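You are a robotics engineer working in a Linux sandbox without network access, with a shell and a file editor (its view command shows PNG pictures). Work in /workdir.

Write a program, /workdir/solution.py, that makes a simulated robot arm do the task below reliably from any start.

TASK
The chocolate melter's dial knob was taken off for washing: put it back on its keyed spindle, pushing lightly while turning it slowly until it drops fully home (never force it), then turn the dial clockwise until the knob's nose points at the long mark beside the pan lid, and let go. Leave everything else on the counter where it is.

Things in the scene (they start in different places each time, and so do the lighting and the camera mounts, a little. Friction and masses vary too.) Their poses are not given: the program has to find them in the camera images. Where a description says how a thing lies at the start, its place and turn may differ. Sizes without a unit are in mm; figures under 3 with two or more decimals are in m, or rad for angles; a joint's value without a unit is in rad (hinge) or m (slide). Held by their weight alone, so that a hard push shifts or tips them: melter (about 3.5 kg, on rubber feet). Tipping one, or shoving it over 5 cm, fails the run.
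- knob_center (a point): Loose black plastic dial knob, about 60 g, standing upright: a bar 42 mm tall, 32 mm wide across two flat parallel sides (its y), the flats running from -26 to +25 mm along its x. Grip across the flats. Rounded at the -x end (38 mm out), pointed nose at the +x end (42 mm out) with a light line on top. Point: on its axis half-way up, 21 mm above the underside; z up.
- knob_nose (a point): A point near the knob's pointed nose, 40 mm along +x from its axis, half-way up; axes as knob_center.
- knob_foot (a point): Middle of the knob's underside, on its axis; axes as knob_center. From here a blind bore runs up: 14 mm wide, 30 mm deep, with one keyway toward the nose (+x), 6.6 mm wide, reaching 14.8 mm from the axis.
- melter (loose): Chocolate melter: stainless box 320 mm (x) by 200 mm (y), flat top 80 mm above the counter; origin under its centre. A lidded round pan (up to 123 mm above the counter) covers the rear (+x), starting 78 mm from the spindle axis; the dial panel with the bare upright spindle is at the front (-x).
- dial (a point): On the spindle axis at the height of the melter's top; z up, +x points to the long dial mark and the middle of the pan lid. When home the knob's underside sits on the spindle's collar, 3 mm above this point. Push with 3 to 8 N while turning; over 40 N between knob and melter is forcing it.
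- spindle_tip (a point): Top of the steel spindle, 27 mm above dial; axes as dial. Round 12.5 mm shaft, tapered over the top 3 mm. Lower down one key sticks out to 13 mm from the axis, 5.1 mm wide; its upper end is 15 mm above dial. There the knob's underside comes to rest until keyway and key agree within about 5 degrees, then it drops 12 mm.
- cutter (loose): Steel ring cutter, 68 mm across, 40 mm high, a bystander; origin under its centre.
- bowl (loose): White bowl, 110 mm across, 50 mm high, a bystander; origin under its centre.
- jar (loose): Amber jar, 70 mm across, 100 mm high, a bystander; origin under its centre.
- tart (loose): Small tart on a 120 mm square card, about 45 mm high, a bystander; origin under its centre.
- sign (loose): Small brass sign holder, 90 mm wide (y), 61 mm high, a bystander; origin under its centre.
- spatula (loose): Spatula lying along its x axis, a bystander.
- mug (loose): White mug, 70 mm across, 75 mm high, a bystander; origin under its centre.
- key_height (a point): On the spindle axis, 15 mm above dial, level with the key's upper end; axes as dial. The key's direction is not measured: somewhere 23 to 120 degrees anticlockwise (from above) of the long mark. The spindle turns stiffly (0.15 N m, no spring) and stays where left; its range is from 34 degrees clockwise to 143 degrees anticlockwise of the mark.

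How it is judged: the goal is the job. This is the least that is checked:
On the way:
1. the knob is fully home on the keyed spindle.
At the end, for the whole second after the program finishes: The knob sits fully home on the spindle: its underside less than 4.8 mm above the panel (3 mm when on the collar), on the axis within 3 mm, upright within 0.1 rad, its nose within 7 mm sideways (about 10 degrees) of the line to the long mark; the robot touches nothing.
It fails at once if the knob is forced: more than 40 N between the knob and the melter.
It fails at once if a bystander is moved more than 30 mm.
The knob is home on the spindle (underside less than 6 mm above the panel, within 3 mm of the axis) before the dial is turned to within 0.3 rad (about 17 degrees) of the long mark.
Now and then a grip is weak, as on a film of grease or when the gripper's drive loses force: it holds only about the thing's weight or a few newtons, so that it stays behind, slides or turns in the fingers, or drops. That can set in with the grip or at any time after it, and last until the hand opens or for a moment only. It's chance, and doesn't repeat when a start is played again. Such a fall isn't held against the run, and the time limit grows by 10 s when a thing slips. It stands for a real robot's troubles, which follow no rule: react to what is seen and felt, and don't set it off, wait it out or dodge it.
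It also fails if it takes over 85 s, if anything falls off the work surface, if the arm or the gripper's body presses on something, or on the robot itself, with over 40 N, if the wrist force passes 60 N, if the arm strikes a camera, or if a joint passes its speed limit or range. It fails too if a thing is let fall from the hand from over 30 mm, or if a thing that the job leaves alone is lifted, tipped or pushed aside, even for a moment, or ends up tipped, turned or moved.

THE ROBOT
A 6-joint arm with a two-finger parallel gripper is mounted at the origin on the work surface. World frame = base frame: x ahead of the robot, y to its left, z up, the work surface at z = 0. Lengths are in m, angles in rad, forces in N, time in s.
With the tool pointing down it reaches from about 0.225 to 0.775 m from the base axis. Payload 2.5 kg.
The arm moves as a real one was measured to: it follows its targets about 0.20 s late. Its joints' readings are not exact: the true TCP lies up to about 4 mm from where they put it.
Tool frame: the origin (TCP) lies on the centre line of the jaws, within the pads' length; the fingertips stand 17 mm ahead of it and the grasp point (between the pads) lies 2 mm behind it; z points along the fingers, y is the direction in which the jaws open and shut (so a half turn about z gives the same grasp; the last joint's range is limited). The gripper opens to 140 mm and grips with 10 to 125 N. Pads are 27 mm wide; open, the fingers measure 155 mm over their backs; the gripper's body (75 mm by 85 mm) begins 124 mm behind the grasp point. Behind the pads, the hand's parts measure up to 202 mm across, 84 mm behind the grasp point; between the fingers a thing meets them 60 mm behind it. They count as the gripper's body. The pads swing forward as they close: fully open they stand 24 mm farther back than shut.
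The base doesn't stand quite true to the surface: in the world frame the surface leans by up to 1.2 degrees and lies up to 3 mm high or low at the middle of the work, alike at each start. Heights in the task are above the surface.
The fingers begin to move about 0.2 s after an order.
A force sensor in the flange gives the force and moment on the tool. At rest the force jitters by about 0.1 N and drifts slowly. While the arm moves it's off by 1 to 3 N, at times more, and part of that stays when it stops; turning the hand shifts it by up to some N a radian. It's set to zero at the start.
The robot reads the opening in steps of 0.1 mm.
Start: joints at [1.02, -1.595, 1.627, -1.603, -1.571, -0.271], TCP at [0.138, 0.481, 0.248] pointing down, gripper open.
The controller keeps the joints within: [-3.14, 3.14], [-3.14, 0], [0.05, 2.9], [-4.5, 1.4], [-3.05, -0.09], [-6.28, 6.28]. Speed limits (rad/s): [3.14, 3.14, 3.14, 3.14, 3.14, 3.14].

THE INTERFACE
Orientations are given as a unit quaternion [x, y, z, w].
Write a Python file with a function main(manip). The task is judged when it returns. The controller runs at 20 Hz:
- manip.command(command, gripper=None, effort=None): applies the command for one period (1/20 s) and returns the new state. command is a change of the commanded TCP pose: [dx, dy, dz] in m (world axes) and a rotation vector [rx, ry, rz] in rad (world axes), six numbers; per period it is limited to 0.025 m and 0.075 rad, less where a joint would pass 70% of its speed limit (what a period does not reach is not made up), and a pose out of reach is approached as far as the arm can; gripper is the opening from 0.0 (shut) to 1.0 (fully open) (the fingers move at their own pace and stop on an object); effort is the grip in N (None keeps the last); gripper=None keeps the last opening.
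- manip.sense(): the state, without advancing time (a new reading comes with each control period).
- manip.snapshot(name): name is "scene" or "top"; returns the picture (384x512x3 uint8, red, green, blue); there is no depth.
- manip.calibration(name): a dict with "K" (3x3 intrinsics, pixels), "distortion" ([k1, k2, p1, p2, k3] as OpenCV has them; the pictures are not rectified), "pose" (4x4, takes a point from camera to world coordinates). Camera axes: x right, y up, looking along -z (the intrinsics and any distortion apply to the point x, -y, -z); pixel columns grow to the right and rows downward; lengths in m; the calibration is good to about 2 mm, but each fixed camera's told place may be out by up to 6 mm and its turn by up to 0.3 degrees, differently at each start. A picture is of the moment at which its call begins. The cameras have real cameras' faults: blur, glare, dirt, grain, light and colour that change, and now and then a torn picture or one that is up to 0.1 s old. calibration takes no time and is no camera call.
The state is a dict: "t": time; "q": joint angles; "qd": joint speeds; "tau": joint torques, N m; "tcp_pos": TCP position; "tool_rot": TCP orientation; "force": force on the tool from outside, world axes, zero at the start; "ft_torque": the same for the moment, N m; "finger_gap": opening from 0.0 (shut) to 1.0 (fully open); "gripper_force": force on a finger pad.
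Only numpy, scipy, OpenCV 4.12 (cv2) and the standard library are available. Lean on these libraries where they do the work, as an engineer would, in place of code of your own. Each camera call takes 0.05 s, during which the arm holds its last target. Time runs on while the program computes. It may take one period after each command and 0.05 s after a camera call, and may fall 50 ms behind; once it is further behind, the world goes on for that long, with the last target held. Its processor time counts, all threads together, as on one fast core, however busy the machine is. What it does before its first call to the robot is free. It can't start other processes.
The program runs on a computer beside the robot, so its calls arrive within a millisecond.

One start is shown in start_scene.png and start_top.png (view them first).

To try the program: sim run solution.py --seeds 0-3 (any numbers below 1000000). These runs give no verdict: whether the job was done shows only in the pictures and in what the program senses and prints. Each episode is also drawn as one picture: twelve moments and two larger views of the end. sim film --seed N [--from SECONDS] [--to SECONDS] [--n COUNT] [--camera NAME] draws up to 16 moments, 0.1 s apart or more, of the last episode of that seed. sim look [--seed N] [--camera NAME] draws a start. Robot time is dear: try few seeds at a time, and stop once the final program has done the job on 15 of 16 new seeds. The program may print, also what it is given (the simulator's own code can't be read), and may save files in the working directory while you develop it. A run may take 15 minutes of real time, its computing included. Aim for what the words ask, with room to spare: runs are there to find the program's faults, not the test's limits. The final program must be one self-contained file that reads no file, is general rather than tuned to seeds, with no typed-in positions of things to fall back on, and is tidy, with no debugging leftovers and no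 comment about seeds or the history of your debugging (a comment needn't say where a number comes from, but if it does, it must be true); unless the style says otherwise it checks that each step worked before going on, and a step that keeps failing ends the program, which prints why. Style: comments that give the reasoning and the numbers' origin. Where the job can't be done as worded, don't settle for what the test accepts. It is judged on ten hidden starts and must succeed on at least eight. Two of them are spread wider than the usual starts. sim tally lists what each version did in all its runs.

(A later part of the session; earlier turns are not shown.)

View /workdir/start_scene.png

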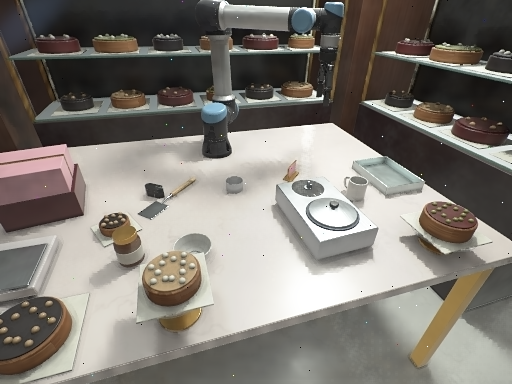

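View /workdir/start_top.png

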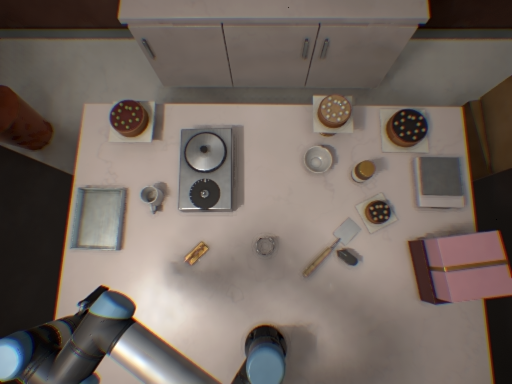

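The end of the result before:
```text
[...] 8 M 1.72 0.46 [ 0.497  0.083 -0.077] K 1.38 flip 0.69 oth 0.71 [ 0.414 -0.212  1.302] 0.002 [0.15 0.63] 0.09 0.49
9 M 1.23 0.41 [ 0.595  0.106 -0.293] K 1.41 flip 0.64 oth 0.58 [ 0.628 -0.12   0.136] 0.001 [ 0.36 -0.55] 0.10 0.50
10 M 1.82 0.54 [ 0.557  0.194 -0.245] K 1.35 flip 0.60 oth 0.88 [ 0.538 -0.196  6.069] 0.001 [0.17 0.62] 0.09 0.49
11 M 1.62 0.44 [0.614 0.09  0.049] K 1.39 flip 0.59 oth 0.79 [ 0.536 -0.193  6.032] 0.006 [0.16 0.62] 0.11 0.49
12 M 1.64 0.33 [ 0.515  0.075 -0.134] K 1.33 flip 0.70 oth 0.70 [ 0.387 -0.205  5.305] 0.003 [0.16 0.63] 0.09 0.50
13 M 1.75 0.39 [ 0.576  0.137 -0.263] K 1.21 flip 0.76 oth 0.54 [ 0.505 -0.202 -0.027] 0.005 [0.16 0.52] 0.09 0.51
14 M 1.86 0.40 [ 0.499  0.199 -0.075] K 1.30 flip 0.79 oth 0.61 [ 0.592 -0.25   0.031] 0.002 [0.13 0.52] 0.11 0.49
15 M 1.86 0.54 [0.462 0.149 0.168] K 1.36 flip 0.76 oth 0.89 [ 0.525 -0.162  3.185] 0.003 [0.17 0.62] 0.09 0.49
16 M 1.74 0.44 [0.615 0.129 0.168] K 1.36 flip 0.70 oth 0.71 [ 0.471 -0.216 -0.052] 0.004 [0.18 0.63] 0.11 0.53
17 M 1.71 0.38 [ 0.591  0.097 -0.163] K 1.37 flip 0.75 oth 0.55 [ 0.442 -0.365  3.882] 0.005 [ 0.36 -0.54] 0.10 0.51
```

```bash
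cd /workdir; mkdir -p logs; (cat vis.py; cat <<'E'
import pickle,time
from scipy.spatial.transform import Rotation as R
class Arm:
    def __init__(s,m):
        s.m=m;s.s=m.sense();s.p=s.s['tcp_pos'].copy();x=R.from_quat(s.s['tool_rot']).as_matrix()[:,0];s.yaw=np.arctan2(x[1],x[0]);s.log=[];s.tag=''
    def step(s,d=(0,0,0),dy=0,**k):
        s.s=s.m.command([*d,0,0,dy],**k);s.p=s.p+d;s.yaw+=dy
        s.log.append(dict(s.s,cmd=s.p.copy(),yaw=s.yaw,tag=s.tag))
    def wait(s,t,**k):
        for i in range(round(t*20)): s.step(**k)
    def move(s,p,yaw=None,v=.3,**k):
        d=np.array(p)-s.p;dy=0 if yaw is None else yaw-s.yaw;L=np.linalg.norm(d)
        T=max(1.57*L/v,1.57*abs(dy)/1.4,np.sqrt(L*5/1.2),.2);n=int(np.ceil(T*20))
        for w in np.diff((1-np.cos(np.linspace(0,np.pi,n+1)))/2): s.step(d*w,dy*w,**k)
    def touch(s,u,v,th=3,L=.03):
        s.wait(.4);f0=s.s['force'].copy();u=np.array(u)
        for i in range(int(L/v*20)):
            s.step(u*v/20)
            if -(s.s['force']-f0)@u>th: break
        p=s.s['tcp_pos'].copy()
        s.step(p-u*.001-s.p);s.wait(.5)
        return p
def main(m):
    a=Arm(m)
    v=View([m.snapshot('top') for i in range(5)],m.calibration('top'))
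    M=find_melter(v)[0][1];k=find_knob(v,0,(WORK_RANGE>.22)&(WORK_RANGE<.8)&(WORK_GRID[...,0]>.25))[0][1]
    print(M,k)
    try:
        y=a.yaw+wrap(2*(k[2]-a.yaw))/2;off=y-k[2]
        a.tag='go';a.move([*k[:2],.17],y,v=.4,gripper=.45);a.move([*k[:2],.033]);a.wait(.3)
        a.tag='grip';a.wait(1.5,gripper=0,effort=40)
        a.tag='carry';a.move([*k[:2],.16])
        A=M[2]+np.radians(112);Y=a.yaw+wrap(A+off-a.yaw)
        a.move([*(M[:2]+.02*unit(A)),.16],Y);a.move([*a.p[:2],.033+.107+.01]);
        a.tag='z';p=a.touch([0,0,-1],.006);z=p[2];print('z',p)
        a.tag='m';n=unit(A+np.pi/2)
        a.move([*(M[:2]+n*.037),z+.003]);a.move([*a.p[:2],z-.008])
        a.tag='t1';p=a.touch([*-n,0],.008);c1=p[:2]@n-.02225;print(c1-M[:2]@n)
        a.tag='m';a.move([*(a.p[:2]+n*.002),z+.005]);A-=np.pi/2;n2=unit(A-np.pi/2)
        a.tag='rot';a.move([*(M[:2]+n2*.037),z+.005],Y-np.pi/2);a.move([*a.p[:2],z-.008])
        a.tag='t2';p=a.touch([*-n2,0],.008);c2=p[:2]@n2-.02225;print(c2-M[:2]@n2)
        S=c1*n+c2*n2;e=unit(A)
        a.tag='m';a.move([*(a.p[:2]+n2*.002),z+.005]);a.move([*(S+e*.058),z+.005]);a.move([*a.p[:2],z-.008])
        a.tag='t3';p=a.touch([*-e,0],.008);d=(p[:2]-S)@e-.04425;print(d)
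        a.tag='m';a.move([*(a.p[:2]+e*.002),z+.005]);a.move([*(S+e*d),z+.004])
        a.tag='ins';p=a.touch([0,0,-1],.006);print(p[2]-z)
        a.tag='rot2'
        for i in range(140):
            A+=.0125;a.step([*(S+unit(A)*d-a.p[:2]),0],.0125)
        a.wait(.5)
    finally: pickle.dump(a.log,open('logs/e%d.pk'%time.time(),'wb'))
E
) > exp.py; sim run exp.py --seeds 0; cat > plot.py <<'E'
import pickle,sys,glob,cv2,numpy as np
def plot(L,t0=0,t1=99,out='pics/plot.png'):
    L=[l for l in L if t0<=l['t']<=t1];t=np.array([l['t'] for l in L]);g=lambda k:np.array([l[k] for l in L])
    rows=[('force',g('force')),('torque',g('ft_torque')),('cmd-pos mm',np.clip((g('cmd')-g('tcp_pos'))*1e3,-4,4)),('z mm',g('tcp_pos')[:,2:]*1e3),('yaw',np.degrees(g('yaw'))[:,None]),('gap',np.clip(g('finger_gap')[:,None]*140,25,40)),('gf',g('gripper_force')[:,None])]
    W=1700;H=190;im=np.full((H*len(rows),W+70,3),255,np.uint8);X=70+(t-t[0])/(t[-1]-t[0])*W
    for r,(n,Y) in enumerate(rows):
        lo,hi=Y.min(),Y.max()+1e-6;f=lambda y:r*H+H-8-(y-lo)/(hi-lo)*(H-20)
        for y in np.linspace(lo,hi,5): cv2.line(im,(70,int(f(y))),(W+70,int(f(y))),(225,)*3);cv2.putText(im,'%.2f'%y,(0,int(f(y))+4),0,.42,(0,0,0))
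        for c in range(Y.shape[1]): cv2.polylines(im,[np.c_[X,f(Y[:,c])].astype(np.int32)],False,[(0,0,220),(0,150,0),(220,0,0)][c],1,16)
        cv2.putText(im,n,(80,r*H+25),0,.6,(0,0,0))
    for i in range(1,len(L)):
        if L[i]['tag']!=L[i-1]['tag']: cv2.line(im,(int(X[i]),0),(int(X[i]),9999),(170,)*3);cv2.putText(im,'%s %.1f'%(L[i]['tag'],t[i]),(int(X[i]),4*H+20+i%7*20),0,.42,(0,0,0))
    cv2.imwrite(out,im)
if __name__=='__main__': plot(pickle.load(open(sys.argv[1],'rb')),*map(float,sys.argv[2:]))
E
python3 plot.py logs/e*.pk
```

View /workdir/pics/plot.png

```text
seed 0: ran (36.16 s, 0.66 s of it while the program computed)
  peaks (forces smoothed over 0.04 s; joint_speed as a share of its limit): {'wrist_N': 6.11, 'joint_speed': 0.41}
  printed:
    [ 0.59523393  0.10588404 -0.29282901] [ 0.62760917 -0.12029959  0.13410269]
    z [0.59346273 0.125822   0.14228893]
    0.0044852757484723504
    0.0026643843450673416
    -0.008045989061327488
    0.0002384396010046974
seed 0 drawn, picture: /workdir/pics/film_19_0.png
1 run
```

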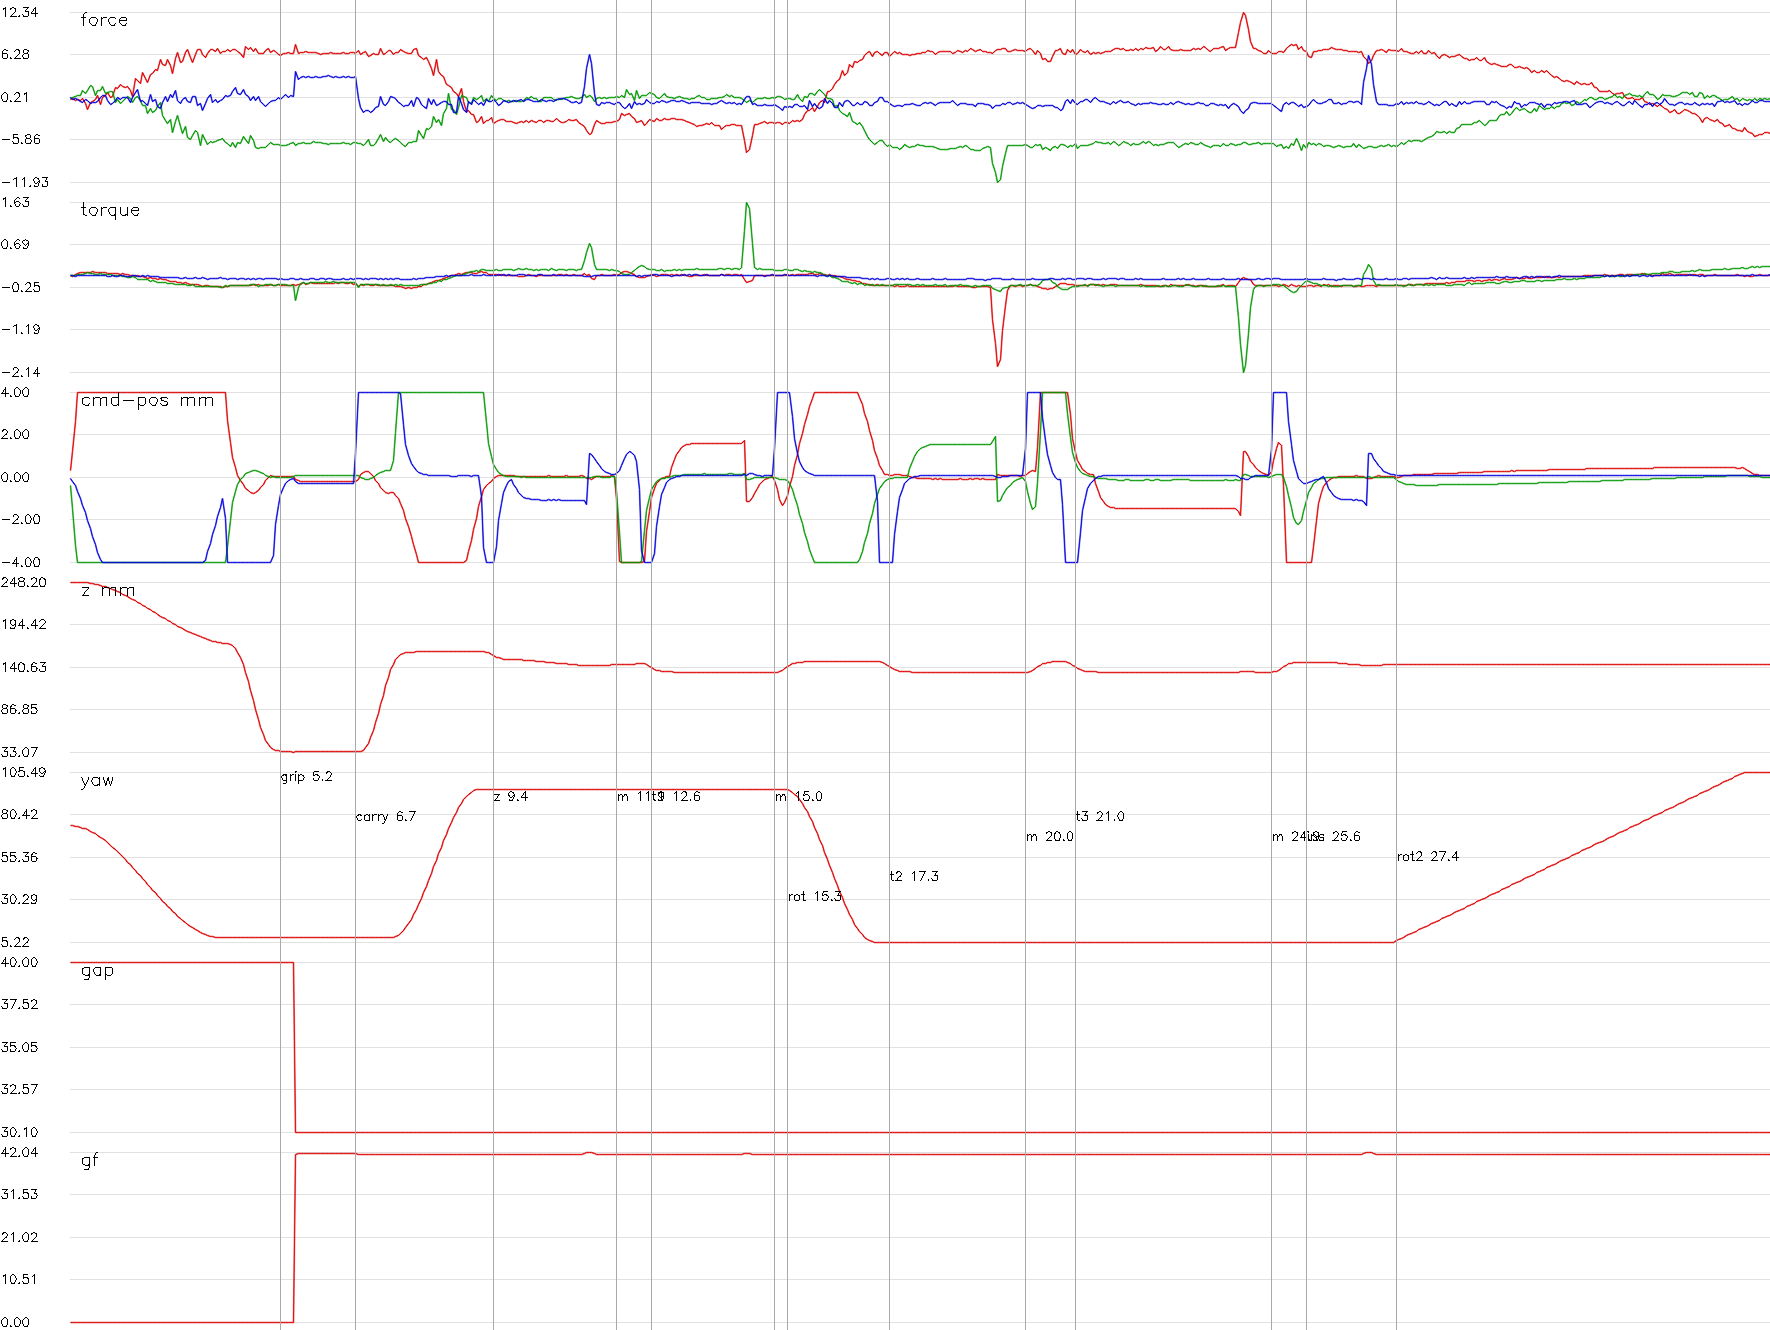

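```bash
cd /workdir; python3 - <<'E'
import pickle,glob,numpy as np
np.set_printoptions(precision=2,suppress=True,linewidth=200)
L=pickle.load(open(glob.glob('logs/e*')[0],'rb'))
for tag in('grip','z','t1','t2','t3','ins'):
    S=[l for l in L if l['tag']==tag];print(tag)
    for l in (S[:10] if tag=='grip' else S[-18:-4]): print('%.2f'%l['t'],l['cmd']*1e3,l['tcp_pos']*1e3,l['force']-S[7]['force'],l['ft_torque']-S[7]['ft_torque'],l['finger_gap']*140)
E
sim film --seed 0 --from 5 --to 27 --n 12
```

View /workdir/pics/film_19_0.png

```text
grip
5.16 [ 627.61 -120.3    33.  ] [ 627.57 -120.3    33.81] [-0.42 -0.18 -2.75] [-0.    0.07  0.02] 63.026999999999994
5.21 [ 627.61 -120.3    33.  ] [ 627.58 -120.29   33.5 ] [-0.08 -0.21 -2.41] [-0.02  0.05  0.01] 63.026999999999994
5.26 [ 627.61 -120.3    33.  ] [ 627.6 -120.3   33.3] [-0.02 -0.19 -2.16] [-0.01  0.06  0.01] 63.026999999999994
5.31 [ 627.61 -120.3    33.  ] [ 627.6  -120.3    33.18] [ 0.05 -0.09 -2.46] [-0.    0.05  0.01] 63.026999999999994
5.36 [ 627.61 -120.3    33.  ] [ 627.6  -120.3    33.11] [-0.02  0.07 -2.19] [-0.01  0.05  0.02] 53.04399999999999
5.41 [ 627.61 -120.3    33.  ] [ 627.61 -120.3    33.07] [-0.03  0.17 -2.37] [0.01 0.05 0.02] 40.677
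5.46 [ 627.61 -120.3    33.  ] [ 627.74 -120.36   33.2 ] [ 1.28 -0.23  1.15] [-0.   -0.28  0.01] 30.097999999999995
5.51 [ 627.61 -120.3    33.  ] [ 627.8  -120.38   33.3 ] [0. 0. 0.] [0. 0. 0.] 30.097999999999995
5.56 [ 627.61 -120.3    33.  ] [ 627.81 -120.38   33.3 ] [0.09 0.03 0.35] [0.02 0.09 0.02] 30.097999999999995
5.61 [ 627.61 -120.3    33.  ] [ 627.8  -120.38   33.3 ] [0.07 0.14 0.52] [0.05 0.1  0.01] 30.097999999999995
z
10.96 [593.41 125.8  142.8 ] [593.37 125.81 143.88] [ 0.19  0.63 -0.12] [ 0.01  0.01 -0.  ] 30.097999999999995
11.01 [593.41 125.8  142.5 ] [593.37 125.81 143.59] [ 0.11  0.57 -0.12] [0.02 0.   0.  ] 30.097999999999995
11.06 [593.41 125.8  142.2 ] [593.37 125.81 143.29] [ 0.23  0.41 -0.05] [ 0.01 -0.01 -0.  ] 30.097999999999995
11.11 [593.41 125.8  141.9 ] [593.37 125.81 142.99] [-0.17  0.39 -0.25] [0.01 0.01 0.01] 30.097999999999995
11.16 [593.41 125.8  141.6 ] [593.36 125.81 142.68] [-0.37  0.6  -0.23] [ 0.01  0.01 -0.  ] 30.097999999999995
11.21 [593.41 125.8  141.3 ] [593.38 125.81 142.41] [-0.67  0.93  2.05] [ 0.06  0.22 -0.02] 30.097999999999995
11.26 [593.41 125.8  141.  ] [593.46 125.82 142.29] [-1.33  0.52  4.66] [ 0.02  0.39 -0.02] 30.097999999999995
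11.31 [593.46 125.82 143.29] [593.54 125.82 142.19] [-1.87  0.81  6.72] [ 0.02  0.59 -0.02] 30.097999999999995
11.36 [593.46 125.82 143.29] [593.56 125.83 142.24] [-1.73  0.64  5.44] [-0.06  0.49 -0.02] 30.097999999999995
11.41 [593.46 125.82 143.29] [593.49 125.81 142.42] [-0.37  0.03  1.14] [-0.08  0.12  0.01] 30.097999999999995
11.46 [593.46 125.82 143.29] [593.45 125.81 142.57] [ 0.09  0.36 -0.42] [0.02 0.   0.  ] 30.097999999999995
11.51 [593.46 125.82 143.29] [593.42 125.81 142.74] [-0.14  0.5  -0.61] [0.   0.01 0.01] 30.097999999999995
11.56 [593.46 125.82 143.29] [593.42 125.83 142.9 ] [-0.21  0.44 -0.23] [ 0.03  0.01 -0.  ] 30.097999999999995
11.61 [593.46 125.82 143.29] [593.43 125.83 143.02] [-0.25  0.5  -0.37] [0.01 0.01 0.01] 30.097999999999995
t1
14.11 [567.95 103.39 134.29] [566.36 103.25 134.22] [-0.8   0.21 -0.09] [ 0.01  0.03 -0.01] 30.097999999999995
14.16 [568.35 103.43 134.29] [566.76 103.28 134.22] [-0.71  0.24 -0.23] [-0.    0.01 -0.  ] 30.097999999999995
14.21 [568.74 103.46 134.29] [567.16 103.33 134.22] [-0.65  0.04 -0.09] [0.02 0.03 0.  ] 30.097999999999995
14.26 [569.14 103.5  134.29] [567.56 103.37 134.22] [-0.86 -0.04 -0.4 ] [ 0.01  0.03 -0.  ] 30.097999999999995
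14.31 [569.54 103.54 134.29] [567.96 103.4  134.22] [-0.82  0.08 -0.21] [ 0.    0.01 -0.  ] 30.097999999999995
14.36 [569.94 103.57 134.29] [568.36 103.44 134.23] [-0.82 -0.1  -0.41] [0.01 0.05 0.01] 30.097999999999995
14.41 [570.34 103.61 134.29] [568.61 103.46 134.17] [-3.03 -0.36  0.33] [-0.09  0.88 -0.01] 30.097999999999995
14.46 [567.61 103.37 134.17] [568.79 103.48 134.08] [-4.74 -0.69  0.68] [-0.16  1.51 -0.01] 30.097999999999995
14.51 [567.61 103.37 134.17] [568.78 103.49 134.  ] [-4.27 -0.38  0.77] [-0.14  1.36 -0.01] 30.097999999999995
14.56 [567.61 103.37 134.17] [568.57 103.43 133.99] [-2.24 -0.63 -0.33] [-0.11  0.59 -0.  ] 30.097999999999995
14.61 [567.61 103.37 134.17] [568.37 103.41 134.04] [-0.74 -0.35 -0.33] [-0.    0.06 -0.01] 30.097999999999995
14.66 [567.61 103.37 134.17] [568.17 103.41 134.11] [-0.76 -0.2  -0.52] [-0.01  0.02 -0.  ] 30.097999999999995
14.71 [567.61 103.37 134.17] [567.96 103.4  134.12] [-0.49 -0.14 -0.51] [0.   0.03 0.  ] 30.097999999999995
14.76 [567.61 103.37 134.17] [567.82 103.39 134.12] [-0.45 -0.15 -0.58] [-0.01  0.01 -0.  ] 30.097999999999995
t2
19.11 [597.55  80.59 134.29] [597.64  79.06 134.21] [ 0.67 -0.53  0.21] [-0.02 -0.04 -0.02] 30.097999999999995
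19.16 [597.51  80.99 134.29] [597.6   79.45 134.21] [ 0.44 -0.32  0.17] [-0.   -0.03 -0.03] 30.097999999999995
19.21 [597.47  81.39 134.29] [597.57  79.85 134.22] [ 0.44 -0.15  0.05] [-0.02 -0.02 -0.03] 30.097999999999995
19.26 [597.44  81.78 134.29] [597.53  80.25 134.22] [ 0.33 -0.07 -0.02] [-0.02 -0.01 -0.02] 30.097999999999995
19.31 [597.4   82.18 134.29] [597.49  80.64 134.21] [ 0.29 -0.17 -0.12] [-0.04 -0.01 -0.01] 30.097999999999995
19.36 [597.36  82.58 134.29] [597.48  80.89 134.23] [ 0.23 -2.38 -0.53] [-0.75 -0.08 -0.01] 30.097999999999995
19.41 [597.33  82.98 134.29] [597.47  81.07 134.24] [ 0.53 -3.73 -0.15] [-1.28 -0.11  0.01] 30.097999999999995
19.46 [597.56  80.07 134.24] [597.46  81.24 134.26] [ 0.67 -5.08 -0.04] [-1.8  -0.13  0.  ] 30.097999999999995
19.51 [597.56  80.07 134.24] [597.47  81.16 134.27] [ 0.81 -4.74 -0.11] [-1.64 -0.14 -0.  ] 30.097999999999995
19.56 [597.56  80.07 134.24] [597.48  80.93 134.24] [ 0.94 -2.89  0.12] [-1.   -0.09 -0.02] 30.097999999999995
19.61 [597.56  80.07 134.24] [597.49  80.73 134.22] [ 0.82 -1.02  0.  ] [-0.43 -0.07 -0.01] 30.097999999999995
19.66 [597.56  80.07 134.24] [597.5   80.58 134.21] [0.49 0.11 0.27] [-0.1  -0.06 -0.02] 30.097999999999995
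19.71 [597.56  80.07 134.24] [597.49  80.46 134.19] [0.46 0.09 0.37] [-0.   -0.02 -0.02] 30.097999999999995
19.76 [597.56  80.07 134.24] [597.49  80.33 134.17] [0.57 0.12 0.06] [-0.   -0.02 -0.01] 30.097999999999995
t3
24.01 [627.66 106.17 134.29] [629.15 106.31 134.21] [ 0.29 -0.2  -0.89] [-0.04 -0.04 -0.01] 30.097999999999995
24.06 [627.26 106.14 134.29] [628.75 106.28 134.21] [ 0.61 -0.17 -1.38] [-0.02 -0.04 -0.01] 30.097999999999995
24.11 [626.86 106.1  134.29] [628.35 106.24 134.21] [ 0.83  0.04 -0.94] [-0.03 -0.04 -0.02] 30.097999999999995
24.16 [626.46 106.06 134.29] [627.96 106.21 134.22] [ 0.74 -0.14 -0.67] [-0.02 -0.04 -0.01] 30.097999999999995
24.21 [626.06 106.03 134.29] [627.56 106.17 134.21] [ 0.79 -0.22 -0.89] [-0.05 -0.04 -0.  ] 30.097999999999995
24.26 [625.67 105.99 134.29] [627.27 106.14 134.26] [ 2.94 -0.06 -1.16] [ 0.03 -0.73  0.01] 30.097999999999995
24.31 [625.27 105.95 134.29] [627.06 106.12 134.35] [ 4.28 -0.09 -1.66] [ 0.1  -1.34 -0.  ] 30.097999999999995
24.36 [628.06 106.21 134.35] [626.86 106.09 134.42] [ 5.83  0.23 -2.14] [ 0.16 -1.94 -0.01] 30.097999999999995
24.41 [628.06 106.21 134.35] [626.86 106.09 134.48] [ 5.38  0.21 -1.7 ] [ 0.14 -1.8  -0.01] 30.097999999999995
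24.46 [628.06 106.21 134.35] [627.1  106.14 134.48] [ 3.32 -0.16 -1.37] [ 0.12 -1.1  -0.02] 30.097999999999995
24.51 [628.06 106.21 134.35] [627.31 106.19 134.39] [ 1.69 -0.1  -0.71] [ 0.11 -0.51 -0.02] 30.097999999999995
24.56 [628.06 106.21 134.35] [627.49 106.19 134.32] [ 0.64  0.   -0.61] [-0.01 -0.11 -0.01] 30.097999999999995
24.61 [628.06 106.21 134.35] [627.62 106.18 134.27] [ 0.67  0.08 -0.54] [-0.02 -0.05 -0.01] 30.097999999999995
24.66 [628.06 106.21 134.35] [627.75 106.19 134.25] [ 0.37  0.22 -0.66] [-0.01 -0.02  0.01] 30.097999999999995
ins
26.51 [583.   102.09 142.99] [582.96 102.1  144.07] [-0.21  0.06  0.1 ] [-0.02  0.   -0.01] 30.097999999999995
26.56 [583.   102.09 142.69] [582.96 102.1  143.78] [-0.21  0.38 -0.05] [-0.02 -0.02 -0.01] 30.097999999999995
26.61 [583.   102.09 142.39] [582.95 102.1  143.47] [-0.25 -0.09  0.16] [-0.04  0.    0.01] 30.097999999999995
26.66 [583.   102.09 142.09] [582.96 102.1  143.17] [-0.35  0.34  0.21] [-0.02 -0.    0.  ] 30.097999999999995
26.71 [583.   102.09 141.79] [582.96 102.1  142.87] [-0.31  0.03 -0.22] [-0.03  0.01 -0.  ] 30.097999999999995
26.76 [583.   102.09 141.49] [582.99 102.09 142.66] [-0.96 -0.26  2.86] [-0.03  0.23  0.  ] 30.097999999999995
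26.81 [583.   102.09 141.19] [583.08 102.1  142.53] [-1.4  -0.19  4.86] [-0.01  0.35  0.01] 30.097999999999995
26.86 [583.08 102.1  143.53] [583.16 102.09 142.4 ] [-1.95 -0.06  6.74] [-0.01  0.46  0.  ] 30.097999999999995
26.91 [583.08 102.1  143.53] [583.17 102.1  142.42] [-1.58  0.07  5.37] [-0.01  0.38 -0.01] 30.097999999999995
26.96 [583.08 102.1  143.53] [583.11 102.1  142.64] [-0.77 -0.06  2.5 ] [-0.    0.12  0.  ] 30.097999999999995
27.01 [583.08 102.1  143.53] [583.08 102.1  142.84] [-0.14 -0.16  0.22] [-0.03 -0.01 -0.02] 30.097999999999995
27.06 [583.08 102.1  143.53] [583.03 102.1  142.98] [-0.13  0.05 -0.3 ] [-0.02  0.02 -0.01] 30.097999999999995
27.11 [583.08 102.1  143.53] [583.03 102.1  143.14] [ 0.03  0.17 -0.25] [-0.01 -0.01 -0.  ] 30.097999999999995
27.16 [583.08 102.1  143.53] [583.05 102.1  143.25] [-0.16 -0.03 -0.24] [-0.02 -0.01 -0.01] 30.097999999999995
picture: /workdir/pics/part_0_0.png
```

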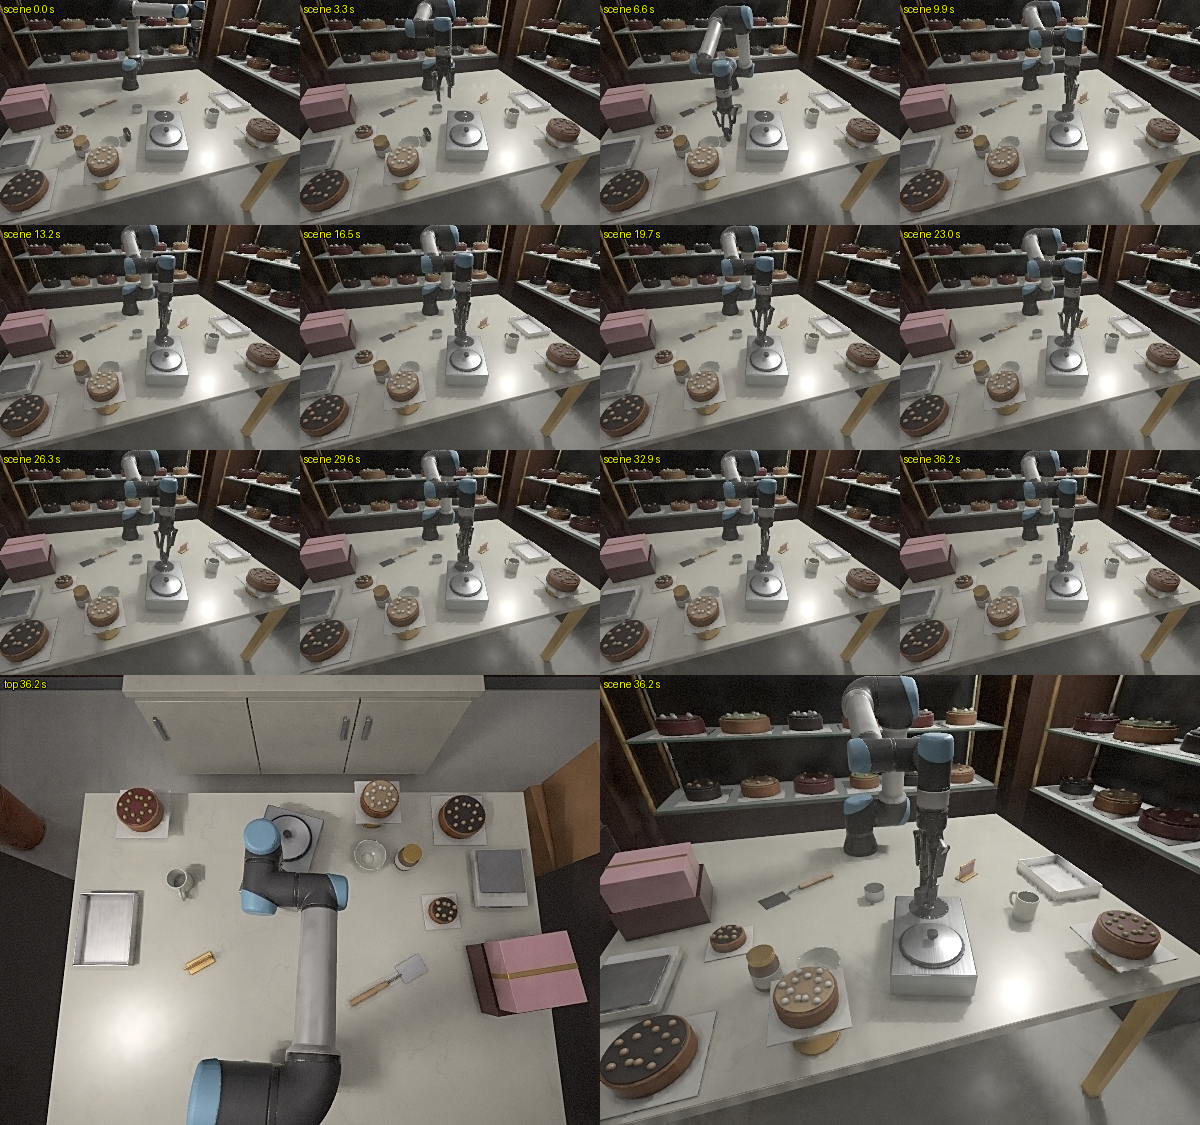

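```bash
cd /workdir; python3 - <<'E'
s=open('exp.py').read()
a=s.index("        a.tag='m';a.move([*(a.p[:2]+n2*.002)");b=s.index("    finally")
s=s[:a]+'''        a.tag='m';a.move([*(a.p[:2]+n2*.002),z+.005])
        dv=(M[:2]-S)@unit(k[2]);print('dv',dv)
        for sg,offs in((1,((0,.008),(.008,.008),(-.008,.008),(0,.004))),(-1,((0,.008),(.008,.008),(-.008,.008)))):
            a.move([*a.p[:2],z+.005]);a.move([*(S+e*(dv+sg*.055)),z+.005])
            for o,dz in offs:
                a.move([*(S+e*(dv+sg*.055)+n2*o),z-dz]);a.tag='t3';p=a.touch([*(-sg*e),0],.01);print(sg,o,dz,(p[:2]-S)@e-dv)
                a.tag='m';a.move([*(S+e*(dv+sg*.055)+n2*o),z-dz])
        a.move([*a.p[:2],z+.005]);a.move([*(S+e*dv),z+.004]);d=dv
        a.tag='ins';p=a.touch([0,0,-1],.006);print(p[2]-z)
        a.tag='rot2';a.move([*a.p[:2],p[2]-.0002])
        for i in range(140):
            A+=.0125;a.step([*(S+unit(A)*d-a.p[:2]),0],.0125)
        a.wait(.5)
'''+s[b:]
open('exp.py','w').write(s)
E
rm logs/*; sim run exp.py --seeds 0; python3 plot.py logs/e*.pk 38
```

View /workdir/pics/plot.png

```text
seed 0: ran (64.05 s, 0.7 s of it while the program computed)
  peaks (forces smoothed over 0.04 s; joint_speed as a share of its limit): {'wrist_N': 6.38, 'joint_speed': 0.41}
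  printed:
    [ 0.59523393  0.10588404 -0.29282901] [ 0.62760917 -0.12029959  0.13410269]
    z [0.59346273 0.125822   0.14228893]
    0.0044852757484723504
    0.0026643843450673416
    dv 0.004595562388149245
    1 0 0.008 0.03164057969673897
    1 0.008 0.008 0.03160742415675553
    1 -0.008 0.008 0.03167086384934779
    1 0 0.004 0.03126422605152407
    -1 0 0.008 -0.032115200663130436
    -1 0.008 0.008 -0.032151147558381915
    -1 -0.008 0.008 -0.031841073893602356
    -0.011832962304694689
seed 0 drawn, picture: /workdir/pics/film_20_0.png
1 run
```

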